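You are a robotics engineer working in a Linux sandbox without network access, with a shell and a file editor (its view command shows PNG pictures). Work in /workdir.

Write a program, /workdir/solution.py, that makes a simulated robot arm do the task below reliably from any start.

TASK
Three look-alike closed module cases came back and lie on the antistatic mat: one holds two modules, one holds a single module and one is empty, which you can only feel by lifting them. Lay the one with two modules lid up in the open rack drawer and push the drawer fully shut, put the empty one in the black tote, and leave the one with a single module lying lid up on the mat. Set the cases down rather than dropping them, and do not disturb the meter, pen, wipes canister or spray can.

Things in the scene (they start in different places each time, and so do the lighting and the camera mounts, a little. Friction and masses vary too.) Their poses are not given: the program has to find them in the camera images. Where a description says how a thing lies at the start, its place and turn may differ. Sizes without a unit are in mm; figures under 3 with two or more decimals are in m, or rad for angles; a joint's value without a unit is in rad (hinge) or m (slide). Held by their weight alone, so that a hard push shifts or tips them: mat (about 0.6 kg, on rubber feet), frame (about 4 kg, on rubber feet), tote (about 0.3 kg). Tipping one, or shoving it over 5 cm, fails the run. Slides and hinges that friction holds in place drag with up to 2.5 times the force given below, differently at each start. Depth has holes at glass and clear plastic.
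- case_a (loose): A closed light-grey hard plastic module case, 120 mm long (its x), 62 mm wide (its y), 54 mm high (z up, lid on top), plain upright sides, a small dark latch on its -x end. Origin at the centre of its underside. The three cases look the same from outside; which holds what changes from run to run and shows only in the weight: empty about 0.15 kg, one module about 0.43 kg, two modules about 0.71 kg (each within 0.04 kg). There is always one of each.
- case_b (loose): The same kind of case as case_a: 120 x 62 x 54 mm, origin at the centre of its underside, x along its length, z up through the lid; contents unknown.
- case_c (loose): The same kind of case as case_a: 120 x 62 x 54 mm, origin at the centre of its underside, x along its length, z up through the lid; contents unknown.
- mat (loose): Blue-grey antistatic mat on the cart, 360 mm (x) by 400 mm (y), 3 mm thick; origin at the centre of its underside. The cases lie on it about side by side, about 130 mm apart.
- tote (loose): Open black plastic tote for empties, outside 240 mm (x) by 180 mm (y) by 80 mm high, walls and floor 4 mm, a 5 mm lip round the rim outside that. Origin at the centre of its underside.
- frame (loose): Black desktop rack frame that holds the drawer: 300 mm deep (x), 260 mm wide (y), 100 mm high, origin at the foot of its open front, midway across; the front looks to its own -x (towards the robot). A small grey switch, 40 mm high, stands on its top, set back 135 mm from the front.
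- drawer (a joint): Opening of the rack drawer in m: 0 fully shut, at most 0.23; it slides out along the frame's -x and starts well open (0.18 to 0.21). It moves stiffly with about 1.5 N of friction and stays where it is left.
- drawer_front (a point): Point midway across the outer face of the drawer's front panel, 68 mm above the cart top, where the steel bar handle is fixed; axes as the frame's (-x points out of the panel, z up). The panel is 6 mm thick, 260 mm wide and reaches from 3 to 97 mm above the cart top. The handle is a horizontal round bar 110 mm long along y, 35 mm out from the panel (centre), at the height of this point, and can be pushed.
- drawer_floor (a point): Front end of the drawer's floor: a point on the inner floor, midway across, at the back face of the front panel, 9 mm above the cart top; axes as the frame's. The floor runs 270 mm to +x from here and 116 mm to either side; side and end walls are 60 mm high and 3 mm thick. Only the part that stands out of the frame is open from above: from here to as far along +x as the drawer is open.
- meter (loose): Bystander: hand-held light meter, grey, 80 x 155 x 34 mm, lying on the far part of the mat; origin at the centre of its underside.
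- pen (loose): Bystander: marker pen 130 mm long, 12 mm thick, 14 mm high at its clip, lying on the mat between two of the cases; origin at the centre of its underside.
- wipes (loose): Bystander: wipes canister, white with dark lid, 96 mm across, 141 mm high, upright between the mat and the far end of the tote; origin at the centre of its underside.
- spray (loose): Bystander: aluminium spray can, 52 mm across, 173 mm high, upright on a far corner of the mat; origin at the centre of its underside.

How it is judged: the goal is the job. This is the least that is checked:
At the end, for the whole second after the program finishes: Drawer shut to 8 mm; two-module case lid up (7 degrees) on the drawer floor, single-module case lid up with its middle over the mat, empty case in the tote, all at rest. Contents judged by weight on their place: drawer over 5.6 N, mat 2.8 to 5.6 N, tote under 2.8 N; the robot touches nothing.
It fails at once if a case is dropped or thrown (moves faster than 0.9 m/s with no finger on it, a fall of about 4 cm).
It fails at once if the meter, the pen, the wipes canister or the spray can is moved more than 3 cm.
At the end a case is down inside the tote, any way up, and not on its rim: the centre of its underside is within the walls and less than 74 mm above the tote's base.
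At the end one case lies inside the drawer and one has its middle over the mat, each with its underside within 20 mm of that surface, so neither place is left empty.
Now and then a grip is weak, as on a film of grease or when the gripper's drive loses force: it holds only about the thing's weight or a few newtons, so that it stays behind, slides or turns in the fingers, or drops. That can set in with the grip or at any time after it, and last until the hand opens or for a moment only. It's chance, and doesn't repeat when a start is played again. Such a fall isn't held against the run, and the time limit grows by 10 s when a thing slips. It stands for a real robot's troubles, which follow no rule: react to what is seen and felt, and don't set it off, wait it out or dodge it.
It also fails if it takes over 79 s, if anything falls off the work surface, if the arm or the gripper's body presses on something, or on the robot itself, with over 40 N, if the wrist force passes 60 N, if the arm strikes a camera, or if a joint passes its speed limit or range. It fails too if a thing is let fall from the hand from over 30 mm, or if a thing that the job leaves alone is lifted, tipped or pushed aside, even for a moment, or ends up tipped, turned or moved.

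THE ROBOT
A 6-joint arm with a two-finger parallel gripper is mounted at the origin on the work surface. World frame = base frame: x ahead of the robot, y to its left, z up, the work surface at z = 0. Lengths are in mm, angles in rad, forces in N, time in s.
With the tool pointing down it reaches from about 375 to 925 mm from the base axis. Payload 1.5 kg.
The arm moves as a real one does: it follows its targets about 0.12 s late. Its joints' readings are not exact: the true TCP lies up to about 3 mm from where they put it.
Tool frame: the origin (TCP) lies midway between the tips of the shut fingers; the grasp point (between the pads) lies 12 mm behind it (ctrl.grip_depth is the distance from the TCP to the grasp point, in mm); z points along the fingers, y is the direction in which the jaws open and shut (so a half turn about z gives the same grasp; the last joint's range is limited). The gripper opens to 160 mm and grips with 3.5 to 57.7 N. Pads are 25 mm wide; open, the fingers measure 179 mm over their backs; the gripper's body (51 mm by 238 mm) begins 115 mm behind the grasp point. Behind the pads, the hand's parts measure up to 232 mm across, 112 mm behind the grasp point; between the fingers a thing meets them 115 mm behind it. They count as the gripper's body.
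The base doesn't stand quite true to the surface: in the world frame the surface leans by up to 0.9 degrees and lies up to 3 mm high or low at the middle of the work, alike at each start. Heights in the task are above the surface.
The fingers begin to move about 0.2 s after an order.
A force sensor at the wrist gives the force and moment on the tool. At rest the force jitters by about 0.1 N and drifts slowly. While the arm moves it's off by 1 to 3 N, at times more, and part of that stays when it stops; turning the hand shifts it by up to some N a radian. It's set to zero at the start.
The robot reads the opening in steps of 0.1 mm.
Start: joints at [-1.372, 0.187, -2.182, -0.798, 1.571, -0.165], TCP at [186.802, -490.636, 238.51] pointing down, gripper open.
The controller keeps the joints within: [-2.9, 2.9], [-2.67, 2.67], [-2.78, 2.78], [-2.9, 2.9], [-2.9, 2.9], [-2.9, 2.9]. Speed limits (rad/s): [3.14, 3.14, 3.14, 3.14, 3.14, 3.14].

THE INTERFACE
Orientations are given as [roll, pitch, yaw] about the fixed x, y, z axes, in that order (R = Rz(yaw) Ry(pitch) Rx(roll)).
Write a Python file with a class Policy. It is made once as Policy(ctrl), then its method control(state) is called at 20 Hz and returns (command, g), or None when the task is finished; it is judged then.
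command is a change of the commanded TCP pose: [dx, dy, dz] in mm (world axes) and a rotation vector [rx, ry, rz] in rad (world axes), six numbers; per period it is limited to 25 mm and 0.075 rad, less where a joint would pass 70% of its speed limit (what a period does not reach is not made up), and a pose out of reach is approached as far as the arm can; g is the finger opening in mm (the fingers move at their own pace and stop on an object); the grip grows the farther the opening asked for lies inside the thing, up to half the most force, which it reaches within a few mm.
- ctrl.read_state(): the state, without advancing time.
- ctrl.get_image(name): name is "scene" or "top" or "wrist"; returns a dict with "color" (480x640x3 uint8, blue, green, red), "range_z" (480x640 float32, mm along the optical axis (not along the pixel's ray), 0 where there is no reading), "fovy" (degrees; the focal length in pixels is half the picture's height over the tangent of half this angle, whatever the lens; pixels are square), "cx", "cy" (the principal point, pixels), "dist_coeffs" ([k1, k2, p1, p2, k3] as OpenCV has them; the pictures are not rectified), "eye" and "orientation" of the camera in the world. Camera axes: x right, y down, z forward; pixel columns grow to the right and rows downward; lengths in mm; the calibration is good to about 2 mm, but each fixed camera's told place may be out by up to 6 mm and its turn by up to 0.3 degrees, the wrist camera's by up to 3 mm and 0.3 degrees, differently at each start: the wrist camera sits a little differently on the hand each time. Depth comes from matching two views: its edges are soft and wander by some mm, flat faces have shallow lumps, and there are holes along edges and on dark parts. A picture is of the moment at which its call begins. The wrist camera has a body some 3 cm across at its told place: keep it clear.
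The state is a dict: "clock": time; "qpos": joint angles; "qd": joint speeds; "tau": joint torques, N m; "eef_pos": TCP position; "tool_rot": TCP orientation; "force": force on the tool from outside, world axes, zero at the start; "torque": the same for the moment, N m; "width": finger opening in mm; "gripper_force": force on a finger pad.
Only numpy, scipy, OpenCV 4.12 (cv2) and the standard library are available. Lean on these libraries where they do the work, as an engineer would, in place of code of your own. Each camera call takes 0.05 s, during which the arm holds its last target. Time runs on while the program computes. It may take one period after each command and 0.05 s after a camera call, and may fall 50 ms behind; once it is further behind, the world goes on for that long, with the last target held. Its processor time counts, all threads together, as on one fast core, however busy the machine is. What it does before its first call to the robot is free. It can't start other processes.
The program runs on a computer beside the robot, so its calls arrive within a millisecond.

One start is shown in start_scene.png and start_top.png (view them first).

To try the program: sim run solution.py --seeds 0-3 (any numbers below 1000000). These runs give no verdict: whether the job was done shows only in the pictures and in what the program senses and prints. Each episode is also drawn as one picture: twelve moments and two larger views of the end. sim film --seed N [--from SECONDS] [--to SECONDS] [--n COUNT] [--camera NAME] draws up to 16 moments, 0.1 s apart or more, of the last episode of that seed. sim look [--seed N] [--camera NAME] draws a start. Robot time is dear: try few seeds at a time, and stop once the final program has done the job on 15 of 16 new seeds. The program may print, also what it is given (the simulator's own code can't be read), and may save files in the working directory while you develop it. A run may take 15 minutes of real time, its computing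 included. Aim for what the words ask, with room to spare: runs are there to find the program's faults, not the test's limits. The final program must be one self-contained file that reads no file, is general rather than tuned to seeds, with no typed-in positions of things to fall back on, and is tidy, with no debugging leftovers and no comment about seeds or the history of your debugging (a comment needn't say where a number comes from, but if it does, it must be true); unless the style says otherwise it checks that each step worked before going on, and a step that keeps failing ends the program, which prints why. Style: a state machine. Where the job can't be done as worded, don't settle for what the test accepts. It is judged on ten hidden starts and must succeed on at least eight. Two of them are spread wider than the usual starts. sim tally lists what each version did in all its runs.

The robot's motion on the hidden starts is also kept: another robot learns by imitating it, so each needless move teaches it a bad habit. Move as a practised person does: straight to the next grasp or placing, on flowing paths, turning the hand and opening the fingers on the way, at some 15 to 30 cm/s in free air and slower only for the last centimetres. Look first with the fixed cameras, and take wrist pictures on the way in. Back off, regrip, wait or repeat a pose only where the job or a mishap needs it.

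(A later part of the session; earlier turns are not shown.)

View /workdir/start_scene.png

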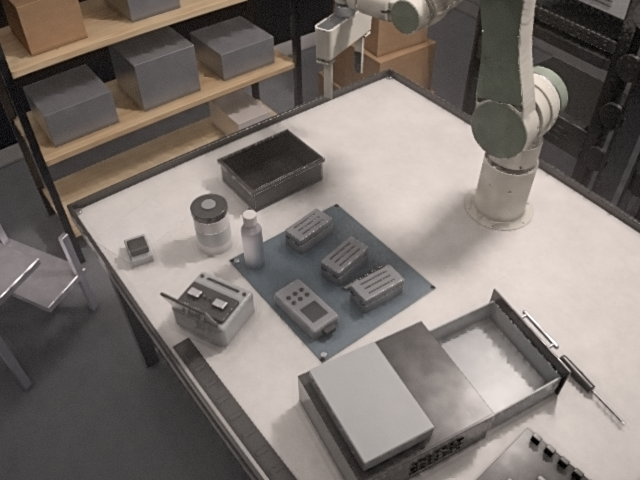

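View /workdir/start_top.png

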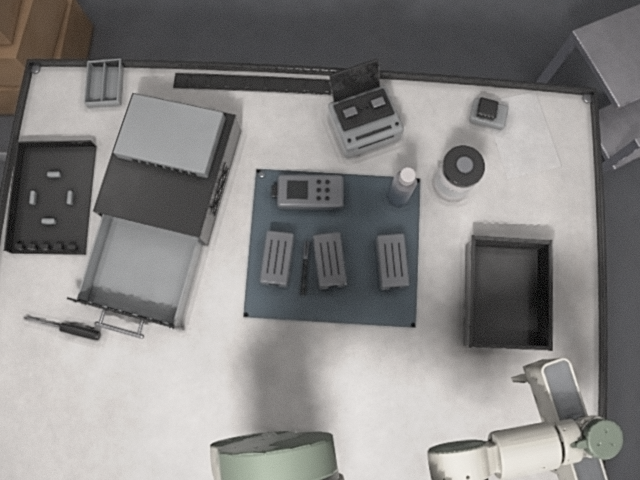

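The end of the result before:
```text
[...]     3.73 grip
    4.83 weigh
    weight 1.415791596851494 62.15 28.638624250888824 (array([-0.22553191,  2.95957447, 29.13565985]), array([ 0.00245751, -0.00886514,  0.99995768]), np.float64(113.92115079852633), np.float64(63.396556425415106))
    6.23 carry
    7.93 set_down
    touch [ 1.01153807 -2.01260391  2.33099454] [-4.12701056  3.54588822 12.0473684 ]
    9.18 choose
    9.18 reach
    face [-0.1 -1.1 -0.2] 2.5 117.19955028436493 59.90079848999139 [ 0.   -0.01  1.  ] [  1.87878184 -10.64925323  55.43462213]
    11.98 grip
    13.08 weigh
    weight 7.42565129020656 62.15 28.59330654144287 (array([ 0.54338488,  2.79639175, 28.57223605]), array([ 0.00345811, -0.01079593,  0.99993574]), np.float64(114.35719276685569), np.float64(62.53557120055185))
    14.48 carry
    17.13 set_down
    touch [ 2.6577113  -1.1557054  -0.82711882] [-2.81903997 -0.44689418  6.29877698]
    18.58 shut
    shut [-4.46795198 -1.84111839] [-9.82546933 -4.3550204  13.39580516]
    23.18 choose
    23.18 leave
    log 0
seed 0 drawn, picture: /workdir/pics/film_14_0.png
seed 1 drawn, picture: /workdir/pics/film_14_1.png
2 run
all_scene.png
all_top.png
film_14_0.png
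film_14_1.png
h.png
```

View /workdir/pics/film_14_0.png

```bash
cd /workdir; cat > tr.py <<'E'
import pickle,sys,numpy as np
np.set_printoptions(precision=1,suppress=True,linewidth=200,floatmode='fixed')
L=pickle.load(open(f'logs/{sys.argv[1]}.pkl','rb'))
for s in L['st']:
    if float(sys.argv[2])<=s['clock']<=float(sys.argv[3]):
        print(f"{s['clock']:.2f} {s['name'][:6]:6} p{s['eef_pos']} e{s['eef_pos']-s['cmd'][:3]} F{s['force']} T{s['torque']*10} w{s['width']:.1f} g{s['g']:.0f} gf{s['gripper_force']:.1f}")
E
python3 tr.py 1 3 15.2
python3 - <<'E'
import pickle,cv2,numpy as np
L=pickle.load(open('/workdir/logs/1.pkl','rb'))
I=[i[2]['color'] for i in L['im']]
cv2.imwrite('/workdir/pics/w.png',np.vstack([np.hstack(I[1:4]),np.hstack(I[5:8])]))
E
```

View /workdir/pics/w.png

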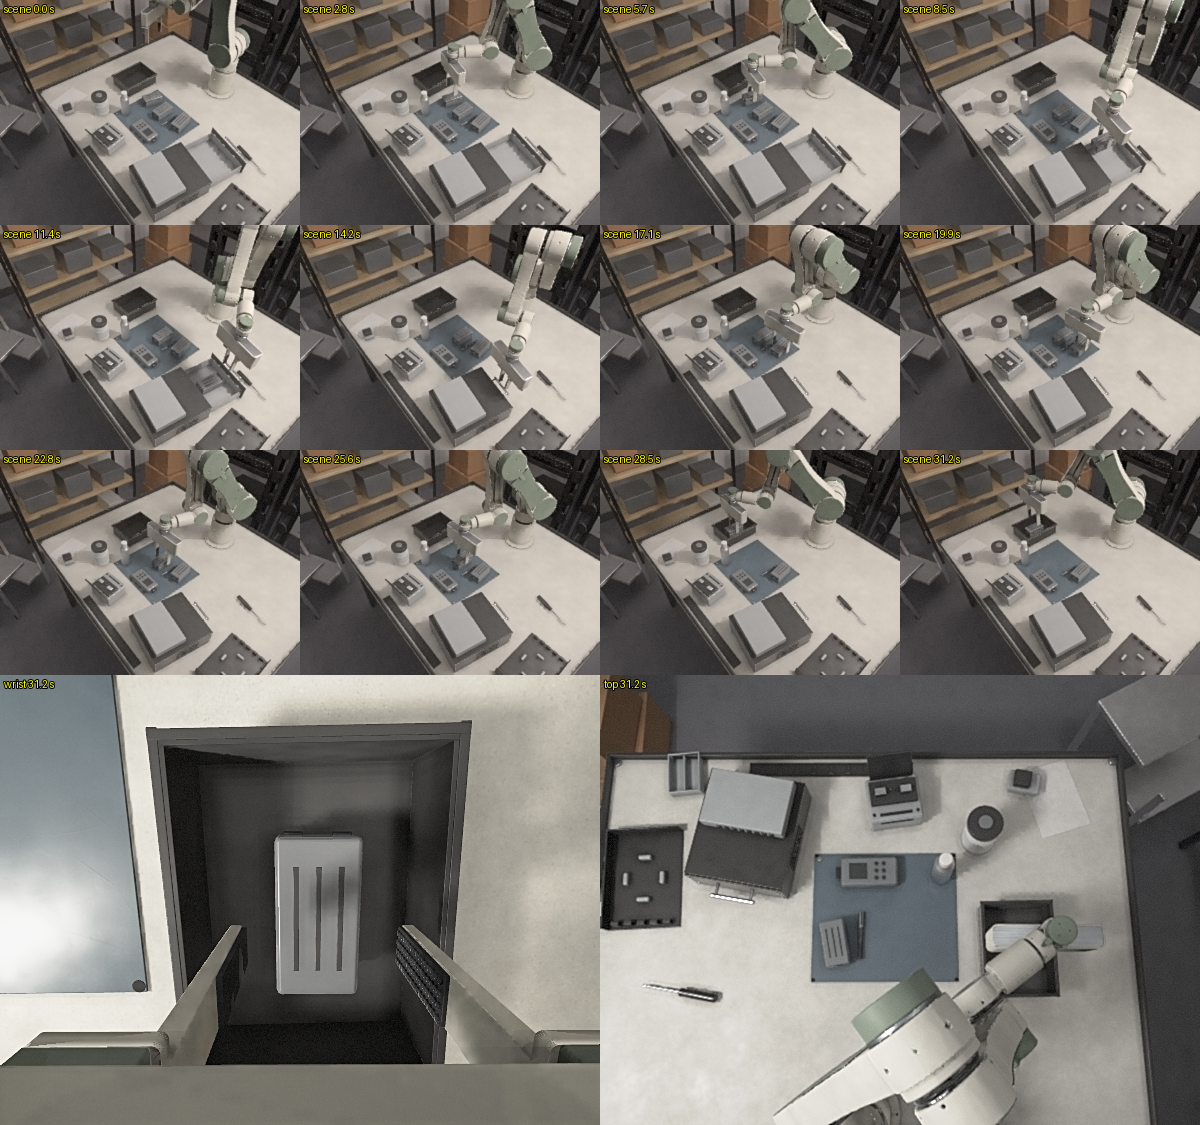

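```text
3.04 reach  p[ 441.2 -184.9   80.9] e[ 2.9 -1.7 20.0] F[-1.2 -0.1  0.5] T[0.1 0.6 0.1] w88.0 g88 gf0.0
3.09 reach  p[ 441.1 -185.0   75.2] e[ 2.7 -1.8 19.9] F[-1.2  0.5  0.1] T[-0.0  0.7  0.1] w88.0 g88 gf0.0
3.14 reach  p[ 441.0 -185.1   69.5] e[ 2.7 -1.8 19.9] F[-1.3 -0.5  0.0] T[-0.0  0.6  0.2] w88.0 g88 gf0.0
3.19 reach  p[ 441.0 -185.2   63.9] e[ 2.6 -1.9 19.8] F[-1.3 -0.7  0.1] T[-0.1  0.6  0.1] w88.0 g88 gf0.0
3.24 reach  p[ 440.9 -185.2   58.2] e[ 2.6 -2.0 19.6] F[-0.9 -0.5  0.2] T[-0.0  0.5  0.0] w88.0 g88 gf0.0
3.29 reach  p[ 440.7 -185.1   52.4] e[ 2.3 -1.8 18.8] F[-1.1 -0.4 -0.1] T[0.1 0.7 0.1] w88.0 g88 gf0.0
3.34 reach  p[ 440.2 -184.8   46.5] e[ 1.9 -1.5 17.0] F[-1.4 -0.6 -0.4] T[0.2 0.8 0.1] w88.0 g88 gf0.0
3.39 reach  p[ 440.0 -184.7   40.9] e[ 1.7 -1.4 14.2] F[-1.6 -0.4 -0.1] T[ 0.2  0.7 -0.1] w88.0 g88 gf0.0
3.44 reach  p[ 439.9 -184.6   35.7] e[ 1.6 -1.3 10.6] F[-1.4 -0.3 -0.1] T[-0.1  0.6  0.2] w88.0 g88 gf0.0
3.49 reach  p[ 439.7 -184.5   31.2] e[ 1.4 -1.2  6.7] F[-1.3  0.1 -0.9] T[0.1 0.5 0.2] w88.0 g88 gf0.0
3.54 reach  p[ 439.4 -184.4   27.9] e[ 1.1 -1.1  3.6] F[-1.0 -0.3 -1.4] T[0.0 0.4 0.2] w88.0 g88 gf0.0
3.59 grip   p[ 439.2 -184.4   26.0] e[ 0.8 -1.1  1.7] F[-1.4 -0.0 -0.9] T[0.2 0.6 0.1] w88.0 g88 gf0.0
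3.64 grip   p[ 439.2 -184.5   25.4] e[ 0.9 -1.2  1.1] F[-1.4 -0.4 -1.1] T[-0.1  0.6  0.2] w88.0 g88 gf0.0
3.69 grip   p[ 439.6 -184.9   25.7] e[ 1.3 -1.6  1.3] F[-1.3 -0.4 -0.4] T[ 0.0  0.5 -0.0] w88.0 g88 gf0.0
3.74 grip   p[ 440.0 -185.3   26.1] e[ 1.7 -2.0  1.8] F[-1.3 -0.5  0.1] T[-0.1  0.4  0.2] w88.0 g88 gf0.0
3.79 grip   p[ 440.0 -185.4   26.1] e[ 1.6 -2.1  1.7] F[-1.1 -0.3 -0.2] T[-0.1  0.6  0.1] w88.0 g88 gf0.0
3.84 grip   p[ 439.7 -185.4   26.0] e[ 1.4 -2.1  1.7] F[-1.3 -0.4 -0.2] T[-0.2  0.6  0.1] w88.0 g88 gf0.0
3.89 grip   p[ 439.6 -185.3   26.0] e[ 1.2 -2.0  1.7] F[-1.1 -0.3 -0.3] T[-0.0  0.5  0.3] w88.0 g48 gf0.0
3.94 grip   p[ 439.3 -185.2   25.9] e[ 1.0 -1.9  1.6] F[-1.5 -0.1 -0.5] T[-0.2  0.8  0.0] w88.0 g48 gf0.0
3.99 grip   p[ 439.2 -185.1   25.9] e[ 0.8 -1.9  1.5] F[-1.3  0.0 -0.1] T[ 0.0  0.8 -0.0] w88.0 g48 gf0.0
4.04 grip   p[ 439.0 -185.1   25.9] e[ 0.7 -1.8  1.5] F[-1.3 -0.0 -0.0] T[0.1 0.7 0.1] w88.0 g48 gf0.0
4.09 grip   p[ 439.0 -185.1   25.8] e[ 0.6 -1.8  1.5] F[-1.4  0.0 -0.2] T[0.1 0.5 0.2] w88.0 g48 gf0.0
4.14 grip   p[ 438.9 -185.1   25.8] e[ 0.6 -1.8  1.5] F[-1.5 -0.3 -0.2] T[-0.1  0.6  0.1] w83.6 g48 gf0.0
4.19 grip   p[ 438.9 -185.1   25.9] e[ 0.6 -1.8  1.5] F[-1.4 -0.2 -0.1] T[0.1 0.6 0.2] w75.5 g48 gf0.0
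4.24 grip   p[ 438.9 -185.1   25.8] e[ 0.5 -1.8  1.5] F[-1.3 -0.1  0.1] T[-0.0  0.6  0.2] w66.0 g48 gf0.0
4.29 grip   p[ 439.1 -184.5   25.8] e[ 0.7 -1.2  1.4] F[-1.0  1.0  0.1] T[ 3.7 -0.3 -0.2] w61.9 g48 gf28.8
4.34 grip   p[ 439.1 -184.5   25.8] e[ 0.7 -1.2  1.4] F[-0.6  1.0 -0.7] T[ 3.7 -1.0 -0.1] w61.9 g48 gf28.8
4.39 grip   p[ 439.1 -184.5   25.8] e[ 0.7 -1.2  1.4] F[-0.5  0.8 -0.7] T[ 3.5 -1.3 -0.1] w61.9 g48 gf28.8
4.44 grip   p[ 439.1 -184.5   25.8] e[ 0.7 -1.2  1.4] F[-0.3  1.0 -0.6] T[ 3.9 -1.7  0.1] w61.9 g48 gf28.8
4.49 grip   p[ 439.1 -184.5   25.8] e[ 0.7 -1.2  1.4] F[-0.3  1.3 -0.9] T[ 4.3 -2.1 -0.0] w61.9 g48 gf28.8
4.54 grip   p[ 439.1 -184.5   25.8] e[ 0.7 -1.2  1.4] F[-0.2  1.2 -0.7] T[ 4.7 -2.3 -0.2] w61.9 g48 gf28.8
4.59 grip   p[ 439.1 -184.5   25.8] e[ 0.7 -1.2  1.4] F[ 0.1  1.5 -0.7] T[ 5.2 -2.5  0.0] w61.9 g48 gf28.8
4.64 grip   p[ 439.1 -184.5   25.8] e[ 0.7 -1.2  1.4] F[ 0.1  1.3 -0.7] T[ 5.3 -2.7 -0.3] w61.9 g48 gf28.8
4.69 weigh  p[ 439.1 -184.5   25.8] e[ 0.7 -1.2  1.4] F[ 0.1  1.6 -0.6] T[ 5.9 -2.8 -0.1] w61.9 g48 gf28.8
4.74 weigh  p[ 439.1 -184.5   25.8] e[ 0.7 -1.2  1.0] F[ 0.1  1.7 -0.7] T[ 6.1 -3.3 -0.2] w61.9 g48 gf28.8
4.79 weigh  p[ 439.1 -184.5   25.8] e[ 0.7 -1.2  0.2] F[ 0.3  1.7 -0.7] T[ 6.8 -3.3 -0.2] w61.9 g48 gf28.8
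4.84 weigh  p[ 439.1 -184.5   25.8] e[ 0.7 -1.2 -1.3] F[ 0.7  1.9 -0.9] T[ 6.5 -4.3 -0.3] w61.9 g48 gf28.8
4.89 weigh  p[ 438.9 -184.5   25.8] e[ 0.6 -1.3 -3.5] F[ 1.7  1.2 -3.6] T[ 4.8 -6.2 -0.3] w61.9 g48 gf28.8
4.94 weigh  p[ 437.6 -185.0   25.9] e[-0.7 -1.7 -5.9] F[ 0.0 -0.1 -5.9] T[ 0.7 -3.2 -0.1] w61.9 g48 gf28.8
4.99 weigh  p[ 436.2 -185.0   26.5] e[-2.1 -1.7 -7.9] F[-1.2 -0.9 -7.9] T[-0.5  1.2  0.2] w61.9 g48 gf28.8
5.04 weigh  p[ 435.6 -184.4   28.1] e[-2.7 -1.1 -8.5] F[-1.9 -0.1 -8.4] T[1.1 1.3 0.1] w61.9 g48 gf28.8
5.09 weigh  p[ 436.2 -184.4   30.9] e[-2.2 -1.1 -7.1] F[-1.7  0.3 -8.2] T[0.8 0.8 0.1] w61.9 g48 gf28.8
5.14 weigh  p[ 437.2 -184.9   34.3] e[-1.2 -1.6 -4.6] F[-1.8 -0.6 -7.8] T[0.1 0.1 0.1] w61.9 g48 gf28.8
5.19 weigh  p[ 438.1 -185.4   37.3] e[-0.3 -2.2 -1.9] F[-1.3 -1.2 -6.3] T[-0.4  0.2  0.2] w61.9 g48 gf28.8
5.24 weigh  p[ 438.7 -185.5   39.5] e[ 0.3 -2.3  0.1] F[-0.8 -0.5 -6.3] T[0.1 0.1 0.2] w61.9 g48 gf28.8
5.29 weigh  p[ 438.8 -185.5   40.6] e[ 0.5 -2.2  1.3] F[-0.9 -0.4 -6.5] T[0.3 0.2 0.1] w61.9 g48 gf28.8
5.34 weigh  p[ 438.6 -185.4   40.9] e[ 0.3 -2.2  1.6] F[-1.1 -0.3 -6.9] T[ 0.1  0.4 -0.1] w61.9 g48 gf28.8
5.39 weigh  p[ 438.4 -185.2   40.8] e[ 0.1 -1.9  1.4] F[-1.3 -0.0 -7.2] T[0.2 0.7 0.1] w61.9 g48 gf28.8
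5.44 weigh  p[ 438.2 -185.0   40.5] e[-0.1 -1.7  1.2] F[-1.5 -0.1 -7.4] T[ 0.3  0.9 -0.0] w61.9 g48 gf28.8
5.49 weigh  p[ 438.2 -185.0   40.6] e[-0.1 -1.7  1.2] F[-1.2 -0.4 -7.1] T[0.3 0.8 0.2] w61.9 g48 gf28.8
5.54 weigh  p[ 438.4 -185.0   40.7] e[ 0.1 -1.8  1.3] F[-0.8 -0.6 -7.3] T[-0.1  0.3  0.0] w61.9 g48 gf28.8
5.59 weigh  p[ 438.3 -185.0   40.6] e[-0.0 -1.7  1.3] F[-1.6 -0.3 -7.3] T[0.1 0.7 0.0] w61.9 g48 gf28.8
5.64 weigh  p[ 438.3 -184.9   40.5] e[-0.1 -1.6  1.2] F[-1.4 -0.2 -7.4] T[0.4 0.9 0.1] w61.9 g48 gf28.8
5.69 weigh  p[ 438.4 -185.0   40.6] e[ 0.1 -1.7  1.3] F[-1.1 -0.5 -7.1] T[-0.1  0.5  0.0] w61.9 g48 gf28.8
5.74 weigh  p[ 438.4 -185.0   40.6] e[ 0.0 -1.7  1.3] F[-0.9 -0.5 -7.1] T[-0.0  0.6  0.0] w61.9 g48 gf28.8
5.79 weigh  p[ 438.3 -184.9   40.6] e[-0.0 -1.6  1.2] F[-1.2 -0.5 -7.1] T[0.1 1.0 0.1] w61.9 g48 gf28.8
5.84 weigh  p[ 438.3 -184.9   40.5] e[ 0.0 -1.6  1.2] F[-0.9 -0.4 -7.3] T[0.2 0.6 0.2] w61.9 g48 gf28.8
5.89 weigh  p[ 438.3 -184.9   40.5] e[-0.0 -1.6  1.2] F[-1.3 -0.4 -7.2] T[-0.0  0.5  0.1] w61.9 g48 gf28.8
5.94 weigh  p[ 438.3 -184.8   40.5] e[-0.1 -1.6  1.1] F[-1.2 -0.3 -7.4] T[0.0 0.7 0.0] w61.9 g48 gf28.8
5.99 weigh  p[ 438.3 -184.8   40.4] e[-0.0 -1.5  1.1] F[-1.1 -0.1 -7.4] T[0.3 0.7 0.0] w61.9 g48 gf28.8
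6.04 weigh  p[ 438.3 -184.9   40.4] e[-0.0 -1.6  1.1] F[-1.1 -0.4 -7.2] T[-0.0  0.5 -0.0] w61.9 g48 gf28.8
6.09 carry  p[ 438.3 -184.8   40.4] e[-0.1 -1.6  0.8] F[-1.1 -0.4 -7.4] T[0.0 0.6 0.0] w61.9 g48 gf28.8
6.19 carry  p[ 438.3 -184.8   40.4] e[-0.0 -1.5 -0.7] F[-1.2 -0.3 -7.5] T[0.2 0.7 0.1] w61.9 g48 gf28.8
6.24 carry  p[ 438.3 -184.8   40.4] e[-0.0 -1.5 -4.2] F[-1.2 -0.1 -7.4] T[0.0 0.5 0.2] w61.9 g48 gf28.8
6.29 carry  p[ 438.2 -184.8   40.5] e[ -0.1  -1.5 -10.3] F[-1.0 -0.6 -7.7] T[-0.2  0.0  0.1] w61.9 g48 gf28.8
6.34 carry  p[ 437.6 -184.5   41.3] e[ -0.7  -1.2 -18.4] F[-1.2 -0.3 -8.7] T[-0.0  0.5  0.0] w61.9 g48 gf28.8
6.39 carry  p[ 437.1 -184.1   43.8] e[ -1.3  -0.8 -26.7] F[-1.2 -0.5 -9.8] T[0.2 0.5 0.0] w61.9 g48 gf28.8
6.44 carry  p[ 436.7 -183.9   49.1] e[ -1.7  -1.0 -33.2] F[ -1.6  -0.0 -10.1] T[0.2 0.8 0.1] w61.9 g48 gf28.8
6.49 carry  p[ 436.6 -183.8   57.1] e[ -2.0  -2.4 -36.1] F[ -1.9  -0.2 -10.0] T[ 0.1  0.8 -0.0] w61.9 g48 gf28.8
6.54 carry  p[ 436.7 -183.9   67.5] e[ -2.2  -6.3 -34.6] F[-2.0 -0.8 -8.7] T[0.3 0.7 0.1] w61.9 g48 gf28.8
6.59 carry  p[ 437.1 -184.0   79.4] e[ -2.5 -13.1 -28.8] F[-1.5 -1.4 -7.7] T[-0.8  0.4  0.1] w61.9 g48 gf28.8
6.64 carry  p[ 437.8 -183.3   91.3] e[ -2.8 -22.0 -20.4] F[-1.7 -2.4 -5.9] T[-2.6  1.7  0.1] w61.9 g48 gf28.8
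6.69 carry  p[ 439.3 -180.5  101.9] e[ -2.5 -31.0 -11.3] F[-0.3 -2.3 -4.6] T[-2.7  1.1  0.1] w61.9 g48 gf28.8
6.74 carry  p[ 441.2 -175.4  110.1] e[ -2.0 -38.9  -3.4] F[-1.6 -2.9 -4.2] T[-3.3  1.0  0.1] w61.9 g48 gf28.8
6.79 carry  p[ 443.0 -167.3  115.3] e[ -1.5 -44.1   1.8] F[-0.9 -3.4 -4.3] T[-3.7  0.0  0.2] w61.9 g48 gf28.8
6.84 carry  p[ 444.1 -155.9  117.4] e[ -1.8 -46.1   3.9] F[-0.5 -2.3 -4.6] T[-2.1  0.2  0.1] w61.9 g48 gf28.8
6.89 carry  p[ 444.4 -142.6  117.1] e[ -2.9 -46.1   3.7] F[-0.9 -1.3 -4.9] T[-0.8  0.3 -0.1] w61.9 g48 gf28.8
6.94 carry  p[ 444.2 -128.5  116.0] e[ -4.4 -45.4   2.5] F[-1.7 -0.3 -6.9] T[ 0.2  1.3 -0.1] w61.9 g48 gf28.8
6.99 carry  p[ 444.7 -114.6  115.0] e[ -5.2 -44.8   1.6] F[-1.4 -0.2 -7.5] T[0.6 1.4 0.2] w61.9 g48 gf28.8
7.04 carry  p[ 446.0 -101.1  114.8] e[ -5.3 -44.7   1.3] F[-1.5 -0.5 -6.7] T[0.3 1.0 0.1] w61.9 g48 gf28.8
7.09 carry  p[447.6 -87.7 114.8] e[ -5.1 -44.7   1.4] F[-1.6  0.0 -6.6] T[0.1 0.5 0.2] w61.9 g48 gf28.8
7.14 carry  p[449.1 -74.4 114.9] e[ -5.0 -44.7   1.4] F[-1.3  0.1 -6.1] T[0.1 0.6 0.1] w61.9 g48 gf28.8
7.19 carry  p[450.4 -61.0 114.8] e[ -5.0 -44.7   1.3] F[-1.3 -0.0 -6.5] T[ 0.1  0.5 -0.1] w61.9 g48 gf28.8
7.24 carry  p[451.8 -47.7 114.8] e[ -5.0 -44.7   1.3] F[-0.9  0.0 -7.8] T[0.1 0.5 0.1] w61.9 g48 gf28.8
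7.29 carry  p[453.1 -34.3 114.8] e[ -5.1 -44.8   1.4] F[-1.5 -0.6 -7.5] T[0.1 0.1 0.0] w61.9 g48 gf28.8
7.34 carry  p[454.2 -21.0 114.9] e[ -5.4 -44.7   1.5] F[-0.6 -0.7 -7.0] T[0.1 1.1 0.1] w61.9 g48 gf28.8
7.39 carry  p[455.5  -7.6 115.1] e[ -5.4 -44.7   1.6] F[-1.7  0.1 -6.1] T[0.3 0.9 0.1] w61.9 g48 gf28.8
7.44 carry  p[457.0   5.7 115.4] e[ -5.3 -44.8   1.9] F[-1.7  0.5 -7.3] T[0.1 0.6 0.0] w61.9 g48 gf28.8
7.49 carry  p[458.5  19.0 115.5] e[ -5.2 -44.9   2.0] F[-1.3  0.1 -6.2] T[0.1 0.6 0.1] w61.9 g48 gf28.8
7.54 carry  p[459.8  32.3 115.4] e[ -5.2 -44.9   2.0] F[-1.1  0.3 -7.4] T[0.1 0.7 0.2] w61.9 g48 gf28.8
7.59 carry  p[461.2  45.6 115.4] e[ -5.2 -44.9   1.9] F[-1.3 -0.3 -7.3] T[0.2 0.7 0.1] w61.9 g48 gf28.8
7.64 carry  p[462.5  58.9 115.4] e[ -5.3 -45.0   1.9] F[-1.4 -0.6 -7.3] T[0.0 0.6 0.0] w61.9 g48 gf28.8
7.69 carry  p[463.8  72.2 115.3] e[ -5.3 -45.0   1.8] F[-1.7 -0.0 -6.8] T[-0.0  0.7  0.2] w61.9 g48 gf28.8
7.74 carry  p[465.1  85.6 115.3] e[ -5.4 -45.1   1.8] F[-1.5  0.1 -6.9] T[0.1 0.7 0.1] w61.9 g48 gf28.8
7.79 carry  p[466.4  98.9 115.2] e[ -5.4 -45.1   1.7] F[-1.2  0.0 -6.9] T[0.1 0.7 0.1] w61.9 g48 gf28.8
7.84 carry  p[467.8 112.2 115.2] e[ -5.5 -45.2   1.7] F[-0.9 -0.1 -6.8] T[0.1 0.7 0.1] w61.9 g48 gf28.8
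7.89 carry  p[469.1 125.5 115.1] e[ -5.5 -45.2   1.6] F[-0.7  0.2 -6.7] T[ 0.0  0.7 -0.0] w61.9 g48 gf28.8
7.94 carry  p[470.4 138.8 115.0] e[ -5.6 -45.3   1.6] F[-1.7 -0.1 -6.5] T[-0.2  0.8  0.1] w61.9 g48 gf28.8
7.99 carry  p[471.7 152.1 115.0] e[ -5.6 -45.3   1.5] F[-2.2 -0.9 -7.3] T[0.1 0.7 0.1] w61.9 g48 gf28.8
8.04 carry  p[473.0 165.4 114.9] e[ -5.7 -45.4   1.4] F[-1.4 -0.1 -7.4] T[-0.0  0.7  0.0] w61.9 g48 gf28.8
8.09 carry  p[474.3 178.7 114.8] e[ -5.8 -45.5   1.3] F[-1.4  0.0 -6.7] T[0.1 0.6 0.2] w61.9 g48 gf28.8
8.14 carry  p[475.6 191.9 114.7] e[ -5.8 -45.6   1.2] F[-1.9 -0.6 -7.0] T[0.2 0.6 0.1] w61.9 g48 gf28.8
8.19 carry  p[476.9 205.2 114.6] e[ -5.9 -45.6   1.1] F[-1.4  0.2 -6.8] T[ 0.2  0.6 -0.1] w61.9 g48 gf28.8
8.24 carry  p[478.2 218.5 114.5] e[ -6.0 -45.7   1.0] F[-1.1 -0.2 -6.8] T[0.1 0.7 0.1] w61.9 g48 gf28.8
8.29 carry  p[479.5 231.8 114.4] e[ -6.0 -45.8   0.9] F[-0.7 -0.5 -7.4] T[0.1 0.6 0.2] w61.9 g48 gf28.8
8.34 carry  p[480.8 245.1 114.3] e[ -6.1 -45.9   0.8] F[-1.6 -0.8 -6.3] T[0.1 0.6 0.2] w61.9 g48 gf28.8
8.39 carry  p[482.1 258.3 114.2] e[ -6.2 -46.0   0.7] F[-1.3 -0.6 -6.5] T[0.1 0.6 0.2] w61.9 g48 gf28.8
8.44 carry  p[483.4 271.6 114.0] e[ -6.2 -45.7   0.8] F[-1.9 -0.7 -7.1] T[0.0 0.7 0.2] w61.9 g48 gf28.8
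8.49 carry  p[484.7 284.8 113.9] e[ -6.1 -44.2   1.7] F[-1.5 -0.1 -6.7] T[ 0.0  0.8 -0.1] w61.9 g48 gf28.8
8.54 carry  p[486.0 298.1 113.7] e[ -5.7 -40.5   4.1] F[-1.2 -0.1 -7.3] T[0.4 0.8 0.2] w61.9 g48 gf28.8
8.59 carry  p[487.5 311.2 113.6] e[ -5.0 -34.1   8.4] F[-1.3  0.3 -7.4] T[1.1 0.8 0.3] w61.9 g48 gf28.8
8.64 carry  p[489.0 323.5 113.0] e[ -3.8 -25.6  14.2] F[-1.3  0.2 -6.3] T[2.3 0.6 0.1] w61.9 g48 gf28.8
8.69 carry  p[490.6 334.1 111.4] e[ -2.4 -16.6  20.5] F[-1.2  1.8 -5.5] T[3.2 0.2 0.2] w61.9 g48 gf28.8
8.74 carry  p[491.7 341.9 107.9] e[-1.3 -9.2 25.7] F[-0.2  2.5 -4.7] T[ 3.9 -0.1  0.3] w61.9 g48 gf28.8
8.79 carry  p[492.1 346.5 102.0] e[-1.0 -4.5 28.7] F[-0.4  2.1 -5.4] T[3.3 0.1 0.3] w61.9 g48 gf28.8
8.84 set_do p[491.9 348.5  94.1] e[-1.2 -2.5 29.6] F[-1.3  1.4 -6.2] T[2.4 0.4 0.1] w61.9 g48 gf28.8
8.89 set_do p[491.4 348.7  85.0] e[-1.6 -2.3 28.5] F[-1.7 -0.3 -6.6] T[0.8 0.9 0.0] w61.9 g48 gf28.8
8.94 set_do p[491.2 348.4  75.6] e[-1.9 -2.6 25.7] F[-2.2 -0.7 -7.7] T[0.0 1.0 0.1] w61.9 g48 gf28.8
8.99 set_do p[491.2 348.2  66.6] e[-1.8 -2.9 21.7] F[-1.1 -0.9 -6.7] T[-0.2  0.2  0.1] w61.9 g48 gf28.8
9.04 set_do p[491.0 348.1  58.3] e[-2.1 -2.9 16.6] F[-1.1 -0.4 -7.3] T[ 0.2 -0.3  0.1] w61.9 g48 gf28.8
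9.09 set_do p[490.2 347.9  50.7] e[-2.8 -3.2 11.0] F[-1.7 -0.3 -7.9] T[0.8 0.4 0.1] w61.9 g48 gf28.8
9.14 set_do p[489.5 347.3  44.6] e[-3.6 -3.7  6.1] F[-1.1 -0.4 -8.6] T[-0.3  0.6  0.1] w61.9 g48 gf28.8
9.19 set_do p[489.2 347.1  40.6] e[-3.8 -3.9  3.1] F[-1.8 -1.4 -9.0] T[-0.5  1.3  0.1] w61.9 g48 gf28.8
9.24 set_do p[489.9 347.6  38.9] e[-3.1 -3.4  2.4] F[-1.9 -0.5 -8.6] T[-0.1  1.4  0.0] w61.9 g48 gf28.8
9.29 set_do p[491.5 348.4  38.9] e[-1.6 -2.6  3.3] F[-1.0 -0.3 -7.7] T[0.4 0.6 0.2] w61.9 g48 gf28.8
9.34 set_do p[493.1 349.1  39.3] e[ 0.0 -1.9  4.7] F[-0.4  0.0 -6.7] T[ 0.4 -0.3  0.1] w61.9 g48 gf28.8
9.39 set_do p[494.0 349.5  39.2] e[ 0.9 -1.5  5.7] F[-0.9  0.0 -6.5] T[ 0.5 -0.2 -0.1] w61.9 g48 gf28.8
9.44 set_do p[494.1 349.7  38.4] e[ 1.1 -1.3  5.9] F[-1.3  0.1 -6.3] T[0.4 0.5 0.1] w61.9 g48 gf28.8
9.49 set_do p[493.8 349.5  37.1] e[ 0.8 -1.5  5.6] F[-1.4 -0.3 -7.1] T[0.1 0.9 0.1] w61.9 g48 gf28.8
9.54 set_do p[493.6 349.3  35.7] e[ 0.5 -1.7  5.2] F[-1.2 -0.5 -7.5] T[-0.2  0.9  0.0] w61.9 g48 gf28.8
9.59 set_do p[493.6 349.3  34.7] e[ 0.5 -1.7  5.1] F[-4.3 -2.7  1.4] T[-3.2  7.9  0.3] w61.9 g48 gf28.8
9.64 set_do p[494.7 349.8  34.7] e[ 1.6 -1.2  6.0] F[-2.4 -1.5  1.5] T[-4.0  6.3 -0.2] w61.9 g48 gf28.7
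9.69 set_do p[495.7 350.0  34.6] e[ 2.7 -1.0  0.0] F[-4.5 -2.2  7.8] T[-8.5 11.1 -0.5] w61.9 g88 gf28.7
9.74 set_do p[497.0 349.9  34.5] e[ 3.9 -1.2 -0.1] F[-3.8 -3.9 11.8] T[-10.8   9.7  -0.2] w61.9 g88 gf28.7
9.79 set_do p[497.3 349.8  34.6] e[ 4.3 -1.3  0.0] F[ 2.4 -0.8  1.1] T[-2.1 -3.9  0.3] w61.9 g88 gf28.8
9.84 set_do p[495.2 349.7  34.8] e[ 2.2 -1.3  0.2] F[-0.9 -0.6 -5.1] T[-0.1  0.6  0.0] w61.9 g88 gf28.8
9.89 set_do p[493.3 349.9  34.8] e[ 0.3 -1.2  0.3] F[-3.0  0.0 -7.1] T[0.9 2.5 0.0] w61.9 g88 gf28.8
9.94 set_do p[494.5 350.0  36.3] e[ 1.4 -1.1  1.7] F[-1.5 -0.5 -0.5] T[-0.7  0.7  0.0] w66.3 g88 gf0.0
9.99 set_do p[495.9 350.3  37.7] e[ 2.8 -0.7  3.1] F[-0.0 -0.4  1.3] T[-0.1 -0.7  0.1] w74.5 g88 gf0.0
10.04 set_do p[494.8 350.2  37.1] e[ 1.7 -0.8  2.5] F[-2.0 -0.2 -0.5] T[-0.2  1.1  0.1] w82.7 g88 gf0.0
10.09 set_do p[494.4 350.1  36.7] e[ 1.3 -0.9  2.1] F[-1.5  0.1 -0.6] T[0.0 1.0 0.2] w86.2 g88 gf0.0
10.14 set_do p[494.9 350.0  37.1] e[ 1.9 -1.1  2.5] F[-0.8 -0.3  0.3] T[-0.3  0.3  0.0] w87.3 g88 gf0.0
10.19 set_do p[494.8 350.2  37.1] e[ 1.8 -0.9  2.5] F[-0.8  0.3  0.4] T[ 0.3  0.3 -0.0] w87.8 g88 gf0.0
10.24 set_do p[494.2 350.0  36.6] e[ 1.1 -1.1  2.0] F[-1.7 -0.1 -0.1] T[0.1 1.0 0.0] w87.9 g88 gf0.0
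10.29 shut   p[494.1 349.7  36.5] e[ 1.0 -1.3  1.7] F[-1.1 -0.8 -0.1] T[-0.3  0.5 -0.1] w88.0 g88 gf0.0
10.34 shut   p[494.0 349.7  36.5] e[ 1.0 -1.4  0.6] F[-1.1 -0.6 -0.0] T[-0.1  0.5  0.2] w88.0 g88 gf0.0
10.39 shut   p[493.8 349.7  36.4] e[ 0.8 -1.3 -2.0] F[-1.2 -0.1 -0.3] T[0.2 0.7 0.2] w88.0 g88 gf0.0
10.44 shut   p[493.5 349.5  36.2] e[ 0.5 -1.6 -6.7] F[-1.1  0.1 -0.1] T[-0.0  0.3  0.0] w88.0 g88 gf0.0
10.49 shut   p[492.8 349.0  36.4] e[ -0.2  -2.1 -13.0] F[-1.1 -0.6 -1.1] T[-0.1  0.5  0.1] w88.0 g88 gf0.0
10.54 shut   p[492.1 348.7  38.0] e[ -1.0  -2.3 -19.4] F[-1.0 -0.5 -1.2] T[-0.1  0.8 -0.1] w88.0 g88 gf0.0
10.59 shut   p[491.7 348.5  41.9] e[ -1.3  -2.5 -24.5] F[-1.3 -0.2 -1.3] T[0.0 0.6 0.1] w88.0 g88 gf0.0
10.64 shut   p[491.9 348.5  48.1] e[ -1.2  -2.5 -27.9] F[-1.0 -1.5 -1.5] T[-0.4  0.5  0.1] w88.0 g88 gf0.0
10.69 shut   p[492.3 348.8  56.2] e[ -0.7  -2.2 -29.8] F[-0.6 -0.5 -0.1] T[0.0 0.6 0.1] w88.0 g88 gf0.0
10.74 shut   p[492.8 349.1  65.5] e[  0.0  -2.0 -30.8] F[-0.8 -0.7 -0.2] T[0.1 0.5 0.2] w88.0 g88 gf0.0
10.79 shut   p[492.8 349.1  75.3] e[  1.6  -2.3 -30.6] F[-2.0 -1.3 -0.0] T[0.1 0.4 0.1] w88.0 g88 gf0.0
10.84 shut   p[492.4 348.9  85.1] e[  4.9  -3.2 -28.6] F[-1.4 -0.8 -1.0] T[0.0 0.6 0.0] w88.0 g88 gf0.0
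10.89 shut   p[492.1 348.9  95.4] e[ 10.9  -4.3 -23.9] F[-0.4 -1.0 -0.3] T[-0.2  0.3  0.1] w88.0 g40 gf0.0
10.94 shut   p[491.5 349.3 105.7] e[ 19.5  -5.5 -16.7] F[-0.2 -1.3 -0.2] T[-0.6  0.1  0.2] w88.0 g40 gf0.0
10.99 shut   p[489.8 350.7 115.4] e[29.1 -6.3 -8.4] F[ 0.5 -0.4  0.9] T[-0.1 -1.0  0.2] w88.0 g40 gf0.0
11.04 shut   p[485.2 352.2 122.7] e[37.0 -7.0 -1.3] F[ 1.1 -1.0  2.2] T[-0.4 -1.1  0.2] w88.0 g40 gf0.0
11.09 shut   p[476.9 353.9 126.7] e[41.5 -7.7  2.8] F[ 0.8 -1.1  1.7] T[-0.1 -0.9  0.2] w88.0 g40 gf0.0
11.14 shut   p[465.4 355.4 127.9] e[42.8 -8.5  4.0] F[-1.1 -0.6  1.0] T[-0.2 -0.1  0.0] w83.6 g40 gf0.0
11.19 shut   p[452.4 357.3 127.7] e[42.6 -9.0  3.8] F[-1.6  0.1 -0.3] T[-0.2  0.4  0.1] w75.5 g40 gf0.0
11.24 shut   p[439.0 359.3 127.2] e[42.1 -9.3  3.3] F[-1.3 -0.0 -0.3] T[-0.2  0.5  0.4] w66.0 g40 gf0.0
11.29 shut   p[425.8 361.6 126.7] e[41.7 -9.4  2.9] F[-1.8 -0.8 -0.2] T[-0.1  0.8  0.1] w56.0 g40 gf0.0
11.34 shut   p[412.9 363.9 126.6] e[41.5 -9.4  2.8] F[-1.5 -0.1 -0.4] T[0.2 0.6 0.1] w46.7 g40 gf0.0
11.39 shut   p[400.1 366.4 126.6] e[41.6 -9.2  2.8] F[-1.2 -0.6 -0.3] T[-0.0  0.6  0.1] w42.3 g40 gf0.0
11.44 shut   p[387.4 368.8 126.6] e[41.3 -9.1  3.1] F[-1.2 -1.1 -1.1] T[-0.1  0.7  0.2] w40.8 g40 gf0.0
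11.49 shut   p[374.6 371.3 126.7] e[39.9 -8.7  4.2] F[-1.4  0.1 -1.3] T[0.1 0.7 0.1] w40.2 g40 gf0.0
11.54 shut   p[361.9 373.7 126.7] e[36.4 -8.0  6.6] F[-1.2 -1.0 -0.9] T[-0.2  0.5  0.1] w40.1 g40 gf0.0
11.59 shut   p[349.6 376.2 126.6] e[30.5 -6.7 10.8] F[-2.2  0.1  0.6] T[-0.1  1.2  0.2] w40.0 g40 gf0.0
11.64 shut   p[338.5 378.6 125.9] e[23.0 -4.9 16.2] F[-2.3 -0.6  1.7] T[0.2 1.6 0.0] w40.0 g40 gf0.0
11.69 shut   p[329.2 380.7 124.2] e[15.2 -3.1 22.0] F[-2.9 -0.7  1.3] T[0.0 1.9 0.2] w40.0 g40 gf0.0
11.74 shut   p[322.6 382.4 121.3] e[ 8.9 -1.4 27.3] F[-2.6 -1.2  1.3] T[0.1 1.9 0.2] w40.0 g40 gf0.0
11.79 shut   p[318.6 383.7 116.3] e[ 4.9 -0.1 30.8] F[-2.6 -0.1  1.2] T[ 0.4  1.6 -0.0] w40.0 g40 gf0.0
11.84 shut   p[316.5 384.1 109.2] e[ 2.7  0.3 32.1] F[-2.4 -0.8  0.9] T[-0.2  1.4  0.1] w40.0 g40 gf0.0
11.89 shut   p[315.7 384.2 101.0] e[ 1.5  0.4 31.3] F[-1.3 -0.9 -0.1] T[ 0.0  1.0 -0.0] w40.0 g40 gf0.0
11.94 shut   p[315.5 383.9  92.1] e[ 0.2  0.4 28.6] F[-0.8 -0.5 -0.1] T[-0.1  0.9  0.1] w40.0 g40 gf0.0
11.99 shut   p[315.4 383.6  83.3] e[-1.7  0.4 24.0] F[-1.0 -0.4 -0.4] T[-0.1  0.4  0.1] w40.0 g40 gf0.0
12.04 shut   p[315.1 383.5  75.1] e[-4.7  0.8 18.2] F[-1.8 -0.2 -0.9] T[0.2 0.8 0.1] w40.0 g40 gf0.0
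12.09 shut   p[315.2 382.8  68.1] e[-7.8  0.7 12.1] F[-1.1  0.1 -0.9] T[0.2 0.8 0.1] w40.0 g40 gf0.0
12.14 shut   p[315.9 381.7  62.5] e[-10.6   0.3   6.8] F[-1.7 -0.7 -1.8] T[-0.4  1.4  0.1] w40.0 g40 gf0.0
12.19 shut   p[318.1 381.2  59.3] e[-12.2   0.3   3.6] F[-2.0 -0.5 -1.4] T[-0.1  1.4  0.1] w40.0 g40 gf0.0
12.24 shut   p[321.7 380.9  58.1] e[-12.4   0.7   2.4] F[-1.7  0.0 -0.8] T[0.1 0.9 0.1] w40.0 g40 gf0.0
12.29 shut   p[326.2 380.8  58.3] e[-12.0   1.4   2.6] F[-1.5 -0.0 -0.5] T[-0.1  0.6  0.1] w40.0 g40 gf0.0
12.34 shut   p[330.8 380.7  59.1] e[-12.0   2.2   3.3] F[-1.1  0.2  0.6] T[0.2 0.5 0.2] w40.0 g40 gf0.0
12.39 shut   p[333.3 380.5  58.8] e[-15.0   3.0   3.1] F[-6.9  0.0  2.6] T[ 1.5 11.8  1.3] w40.0 g40 gf2.3
12.44 shut   p[337.0 379.8  58.7] e[-17.4   3.4   2.9] F[-6.3  1.1  2.5] T[ 1.8 10.0  1.0] w40.0 g40 gf1.9
12.49 shut   p[342.2 378.6  58.7] e[-19.0   3.5   2.9] F[-4.6  1.6  2.1] T[3.5 7.4 0.9] w40.0 g40 gf1.5
12.54 shut   p[347.9 377.6  58.6] e[-20.4   3.7   2.8] F[-4.5  1.4  2.6] T[3.5 7.2 1.1] w40.0 g40 gf1.5
12.59 shut   p[354.0 376.5  58.5] e[-21.5   4.0   2.7] F[-5.3  1.6  3.3] T[4.1 8.4 1.1] w40.0 g40 gf1.7
12.64 shut   p[360.7 375.2  58.3] e[-22.0   4.0   2.5] F[-5.0  1.9  4.0] T[5.5 7.8 1.1] w40.0 g40 gf1.7
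12.69 shut   p[368.0 373.7  58.2] e[-22.0   3.8   2.3] F[-4.4  1.7  3.1] T[5.9 6.7 1.1] w40.0 g40 gf1.5
12.74 shut   p[375.2 372.1  57.9] e[-21.9   3.5   2.0] F[-3.9  1.8  3.2] T[6.0 6.3 1.1] w40.0 g40 gf1.4
12.79 shut   p[382.2 370.5  57.6] e[-22.1   3.2   1.8] F[-4.3  2.2  2.5] T[6.2 6.3 1.2] w40.0 g40 gf1.5
12.84 shut   p[389.3 369.0  57.4] e[-22.2   3.1   1.6] F[-4.5  2.1  3.0] T[6.4 6.5 1.2] w40.0 g40 gf1.5
12.89 shut   p[396.4 367.5  57.3] e[-22.3   2.9   1.4] F[-4.3  2.0  2.6] T[6.7 6.4 1.2] w40.0 g40 gf1.5
12.94 shut   p[403.4 366.1  57.1] e[-22.4   2.8   1.2] F[-3.9  2.0  2.6] T[6.6 6.2 1.2] w40.0 g40 gf1.5
12.99 shut   p[410.5 364.7  57.1] e[-22.5   2.7   1.1] F[-4.0  1.8  2.7] T[6.9 6.3 1.2] w40.0 g40 gf1.5
13.04 shut   p[417.6 363.4  57.0] e[-22.6   2.7   1.1] F[-3.6  2.1  2.9] T[6.9 6.5 1.3] w40.0 g40 gf1.5
13.09 shut   p[424.7 362.0  57.0] e[-22.7   2.7   1.0] F[-3.8  2.7  2.4] T[7.3 6.5 1.3] w40.0 g40 gf1.5
13.14 shut   p[431.9 360.7  57.0] e[-22.7   2.6   1.0] F[-3.6  1.9  2.6] T[7.2 6.3 1.2] w40.0 g40 gf1.5
13.19 shut   p[439.0 359.3  56.9] e[-22.8   2.6   0.9] F[-3.7  2.7  2.6] T[7.4 6.1 1.1] w40.0 g40 gf1.5
13.24 shut   p[446.2 358.0  56.9] e[-22.9   2.6   0.9] F[-4.2  2.7  2.0] T[7.4 6.4 1.2] w40.0 g40 gf1.5
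13.29 shut   p[453.3 356.7  56.9] e[-22.9   2.6   0.9] F[-3.8  2.7  2.0] T[7.7 6.3 1.3] w40.0 g40 gf1.5
13.34 shut   p[460.5 355.4  56.8] e[-22.9   2.6   0.8] F[-3.6  2.7  2.4] T[7.7 6.1 1.2] w40.0 g40 gf1.5
13.39 shut   p[467.6 354.0  56.8] e[-23.0   2.5   0.7] F[-3.5  2.6  2.5] T[7.8 6.0 1.2] w40.0 g40 gf1.5
13.44 shut   p[474.7 352.7  56.7] e[-23.1   2.5   0.7] F[-4.4  3.4  2.7] T[7.9 6.3 1.2] w40.0 g40 gf1.6
13.49 shut   p[481.8 351.3  56.6] e[-23.0   2.4   0.6] F[-4.5  2.9  2.2] T[7.6 6.1 1.2] w40.0 g40 gf1.5
13.54 shut   p[488.9 349.9  56.6] e[-22.4   2.2   0.5] F[-4.0  3.2  2.1] T[7.6 6.3 1.2] w40.0 g40 gf1.5
13.59 shut   p[496.0 348.6  56.5] e[-20.7   1.8   0.4] F[-3.5  2.6  1.9] T[7.5 5.9 1.2] w40.0 g40 gf1.5
13.64 shut   p[503.0 347.2  56.4] e[-17.8   1.2   0.4] F[-3.9  2.4  1.6] T[7.1 5.9 1.3] w40.0 g40 gf1.4
13.69 shut   p[509.6 345.7  56.4] e[-13.9   0.2   0.3] F[-2.6  2.7  1.6] T[6.6 4.7 1.1] w40.0 g40 gf1.2
13.74 shut   p[515.3 344.3  56.3] e[-9.8 -0.9  0.2] F[-2.4  1.9  1.1] T[5.5 3.7 1.0] w40.0 g40 gf1.0
13.79 shut   p[519.8 343.2  56.3] e[-6.5 -1.8  0.2] F[-2.2  1.1  0.8] T[4.7 2.9 0.7] w40.0 g40 gf0.8
13.84 shut   p[522.9 342.6  56.4] e[-4.3 -2.2  0.3] F[-2.1  1.2  0.3] T[4.4 2.8 0.8] w40.0 g40 gf0.8
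13.89 shut   p[524.6 342.3  56.4] e[-3.5 -2.3  0.3] F[-2.3  1.7  0.2] T[4.3 3.5 0.8] w40.0 g40 gf0.9
13.94 shut   p[525.6 342.2  56.3] e[-3.6 -2.2  0.2] F[-3.6  1.2  0.4] T[3.6 4.9 0.8] w40.0 g40 gf1.0
13.99 shut   p[526.2 342.2  56.3] e[-3.9 -2.0  0.2] F[-4.0  0.9  1.0] T[2.9 5.9 0.9] w40.0 g40 gf1.2
14.04 shut   p[527.0 342.2  56.4] e[-4.0 -1.9  0.2] F[-3.9  0.9  0.4] T[2.1 6.0 0.9] w40.0 g40 gf1.2
14.09 shut   p[528.0 342.0  56.4] e[-4.0 -1.9  0.3] F[-4.0  0.5  0.1] T[1.6 6.2 0.8] w40.0 g40 gf1.2
14.14 shut   p[529.1 341.9  56.5] e[-3.9 -1.9  0.4] F[-3.6  0.4 -0.6] T[1.2 6.0 0.7] w40.0 g40 gf1.1
14.19 shut   p[530.1 341.7  56.5] e[-3.7 -1.8  0.4] F[-3.7 -0.2 -0.5] T[0.5 6.1 0.7] w40.0 g40 gf1.1
14.24 shut   p[530.8 341.8  56.4] e[-4.1 -1.6  0.3] F[-6.5 -0.7  1.3] T[-0.7 12.9  1.3] w40.0 g40 gf2.6
14.29 shut   p[531.0 341.9  56.2] e[-4.8 -1.4  0.1] F[-10.2  -1.7   4.3] T[-3.0 21.2  1.8] w40.0 g40 gf4.3
14.34 shut   p[531.2 341.9  56.0] e[ 0.1 -0.0 -0.2] F[-14.6  -3.2   8.3] T[-5.7 30.4  1.9] w40.0 g40 gf6.2
14.39 shut   p[531.3 342.0  55.9] e[ 0.6 -0.1 -0.7] F[-18.3  -4.4  11.9] T[-8.4 39.6  2.0] w40.0 g40 gf8.1
14.44 shut   p[531.3 341.9  55.9] e[ 1.5 -0.5 -1.7] F[-14.2  -2.1   8.6] T[-3.4 30.9  2.0] w40.0 g40 gf6.4
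14.49 shut   p[530.8 341.7  56.2] e[ 2.7 -1.3 -3.1] F[-6.0  1.9  1.2] T[ 5.2 11.6  1.5] w40.0 g40 gf2.5
14.54 shut   p[530.4 341.1  56.6] e[ 4.5 -2.7 -5.4] F[-3.5  2.5 -1.4] T[6.4 5.6 1.0] w40.0 g40 gf1.2
14.59 shut   p[529.9 340.0  57.4] e[ 6.8 -4.7 -8.6] F[-2.2  0.9 -2.2] T[2.3 3.7 0.6] w40.0 g40 gf0.7
14.64 shut   p[529.4 339.2  59.2] e[  9.1  -6.3 -12.2] F[-1.1 -1.3 -1.7] T[-0.7  0.8  0.2] w40.0 g40 gf0.1
14.69 shut   p[528.2 340.0  62.5] e[ 10.2  -6.2 -15.7] F[-0.6 -0.5 -0.6] T[-0.1  0.1  0.2] w40.0 g40 gf0.0
14.74 shut   p[525.4 341.2  66.6] e[  9.4  -5.5 -19.0] F[-0.9 -0.6 -0.8] T[0.1 0.2 0.2] w40.0 g40 gf0.0
14.79 shut   p[521.9 342.3  71.5] e[  7.3  -4.8 -20.9] F[-1.4 -0.4 -0.9] T[0.2 0.8 0.1] w40.0 g40 gf0.0
14.84 shut   p[519.0 343.3  78.0] e[  5.3  -4.0 -19.5] F[-2.2 -0.0 -1.4] T[0.0 1.1 0.1] w40.0 g40 gf0.0
14.89 shut   p[517.4 344.3  85.6] e[  4.0  -3.0 -14.9] F[-2.0 -0.6 -0.5] T[0.1 1.1 0.0] w40.0 g40 gf0.0
14.94 reach  p[516.6 345.2  93.4] e[ 3.6 -1.8 -8.4] F[-2.0 -0.6  0.5] T[ 0.1  0.9 -0.1] w40.0 g88 gf0.0
14.99 reach  p[516.4 346.0  99.9] e[ 3.8  0.5 -2.3] F[-1.7 -0.2  1.4] T[0.1 0.9 0.1] w40.0 g88 gf0.0
15.04 reach  p[516.2 346.4 104.0] e[4.7 4.6 1.8] F[-1.7 -0.1  1.5] T[0.1 0.8 0.2] w40.0 g88 gf0.0
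15.09 reach  p[515.6 346.0 105.5] e[ 5.9 10.7  3.1] F[-1.2  0.3  1.3] T[0.2 0.3 0.0] w40.0 g88 gf0.0
15.14 reach  p[513.9 344.7 105.1] e[ 6.9 18.6  2.3] F[-1.3  1.1  0.6] T[1.0 0.2 0.1] w40.0 g88 gf0.0
15.19 reach  p[511.2 341.3 103.7] e[ 7.5 26.6  0.5] F[-0.6  2.0  0.1] T[1.7 0.6 0.1] w44.4 g88 gf0.0
```

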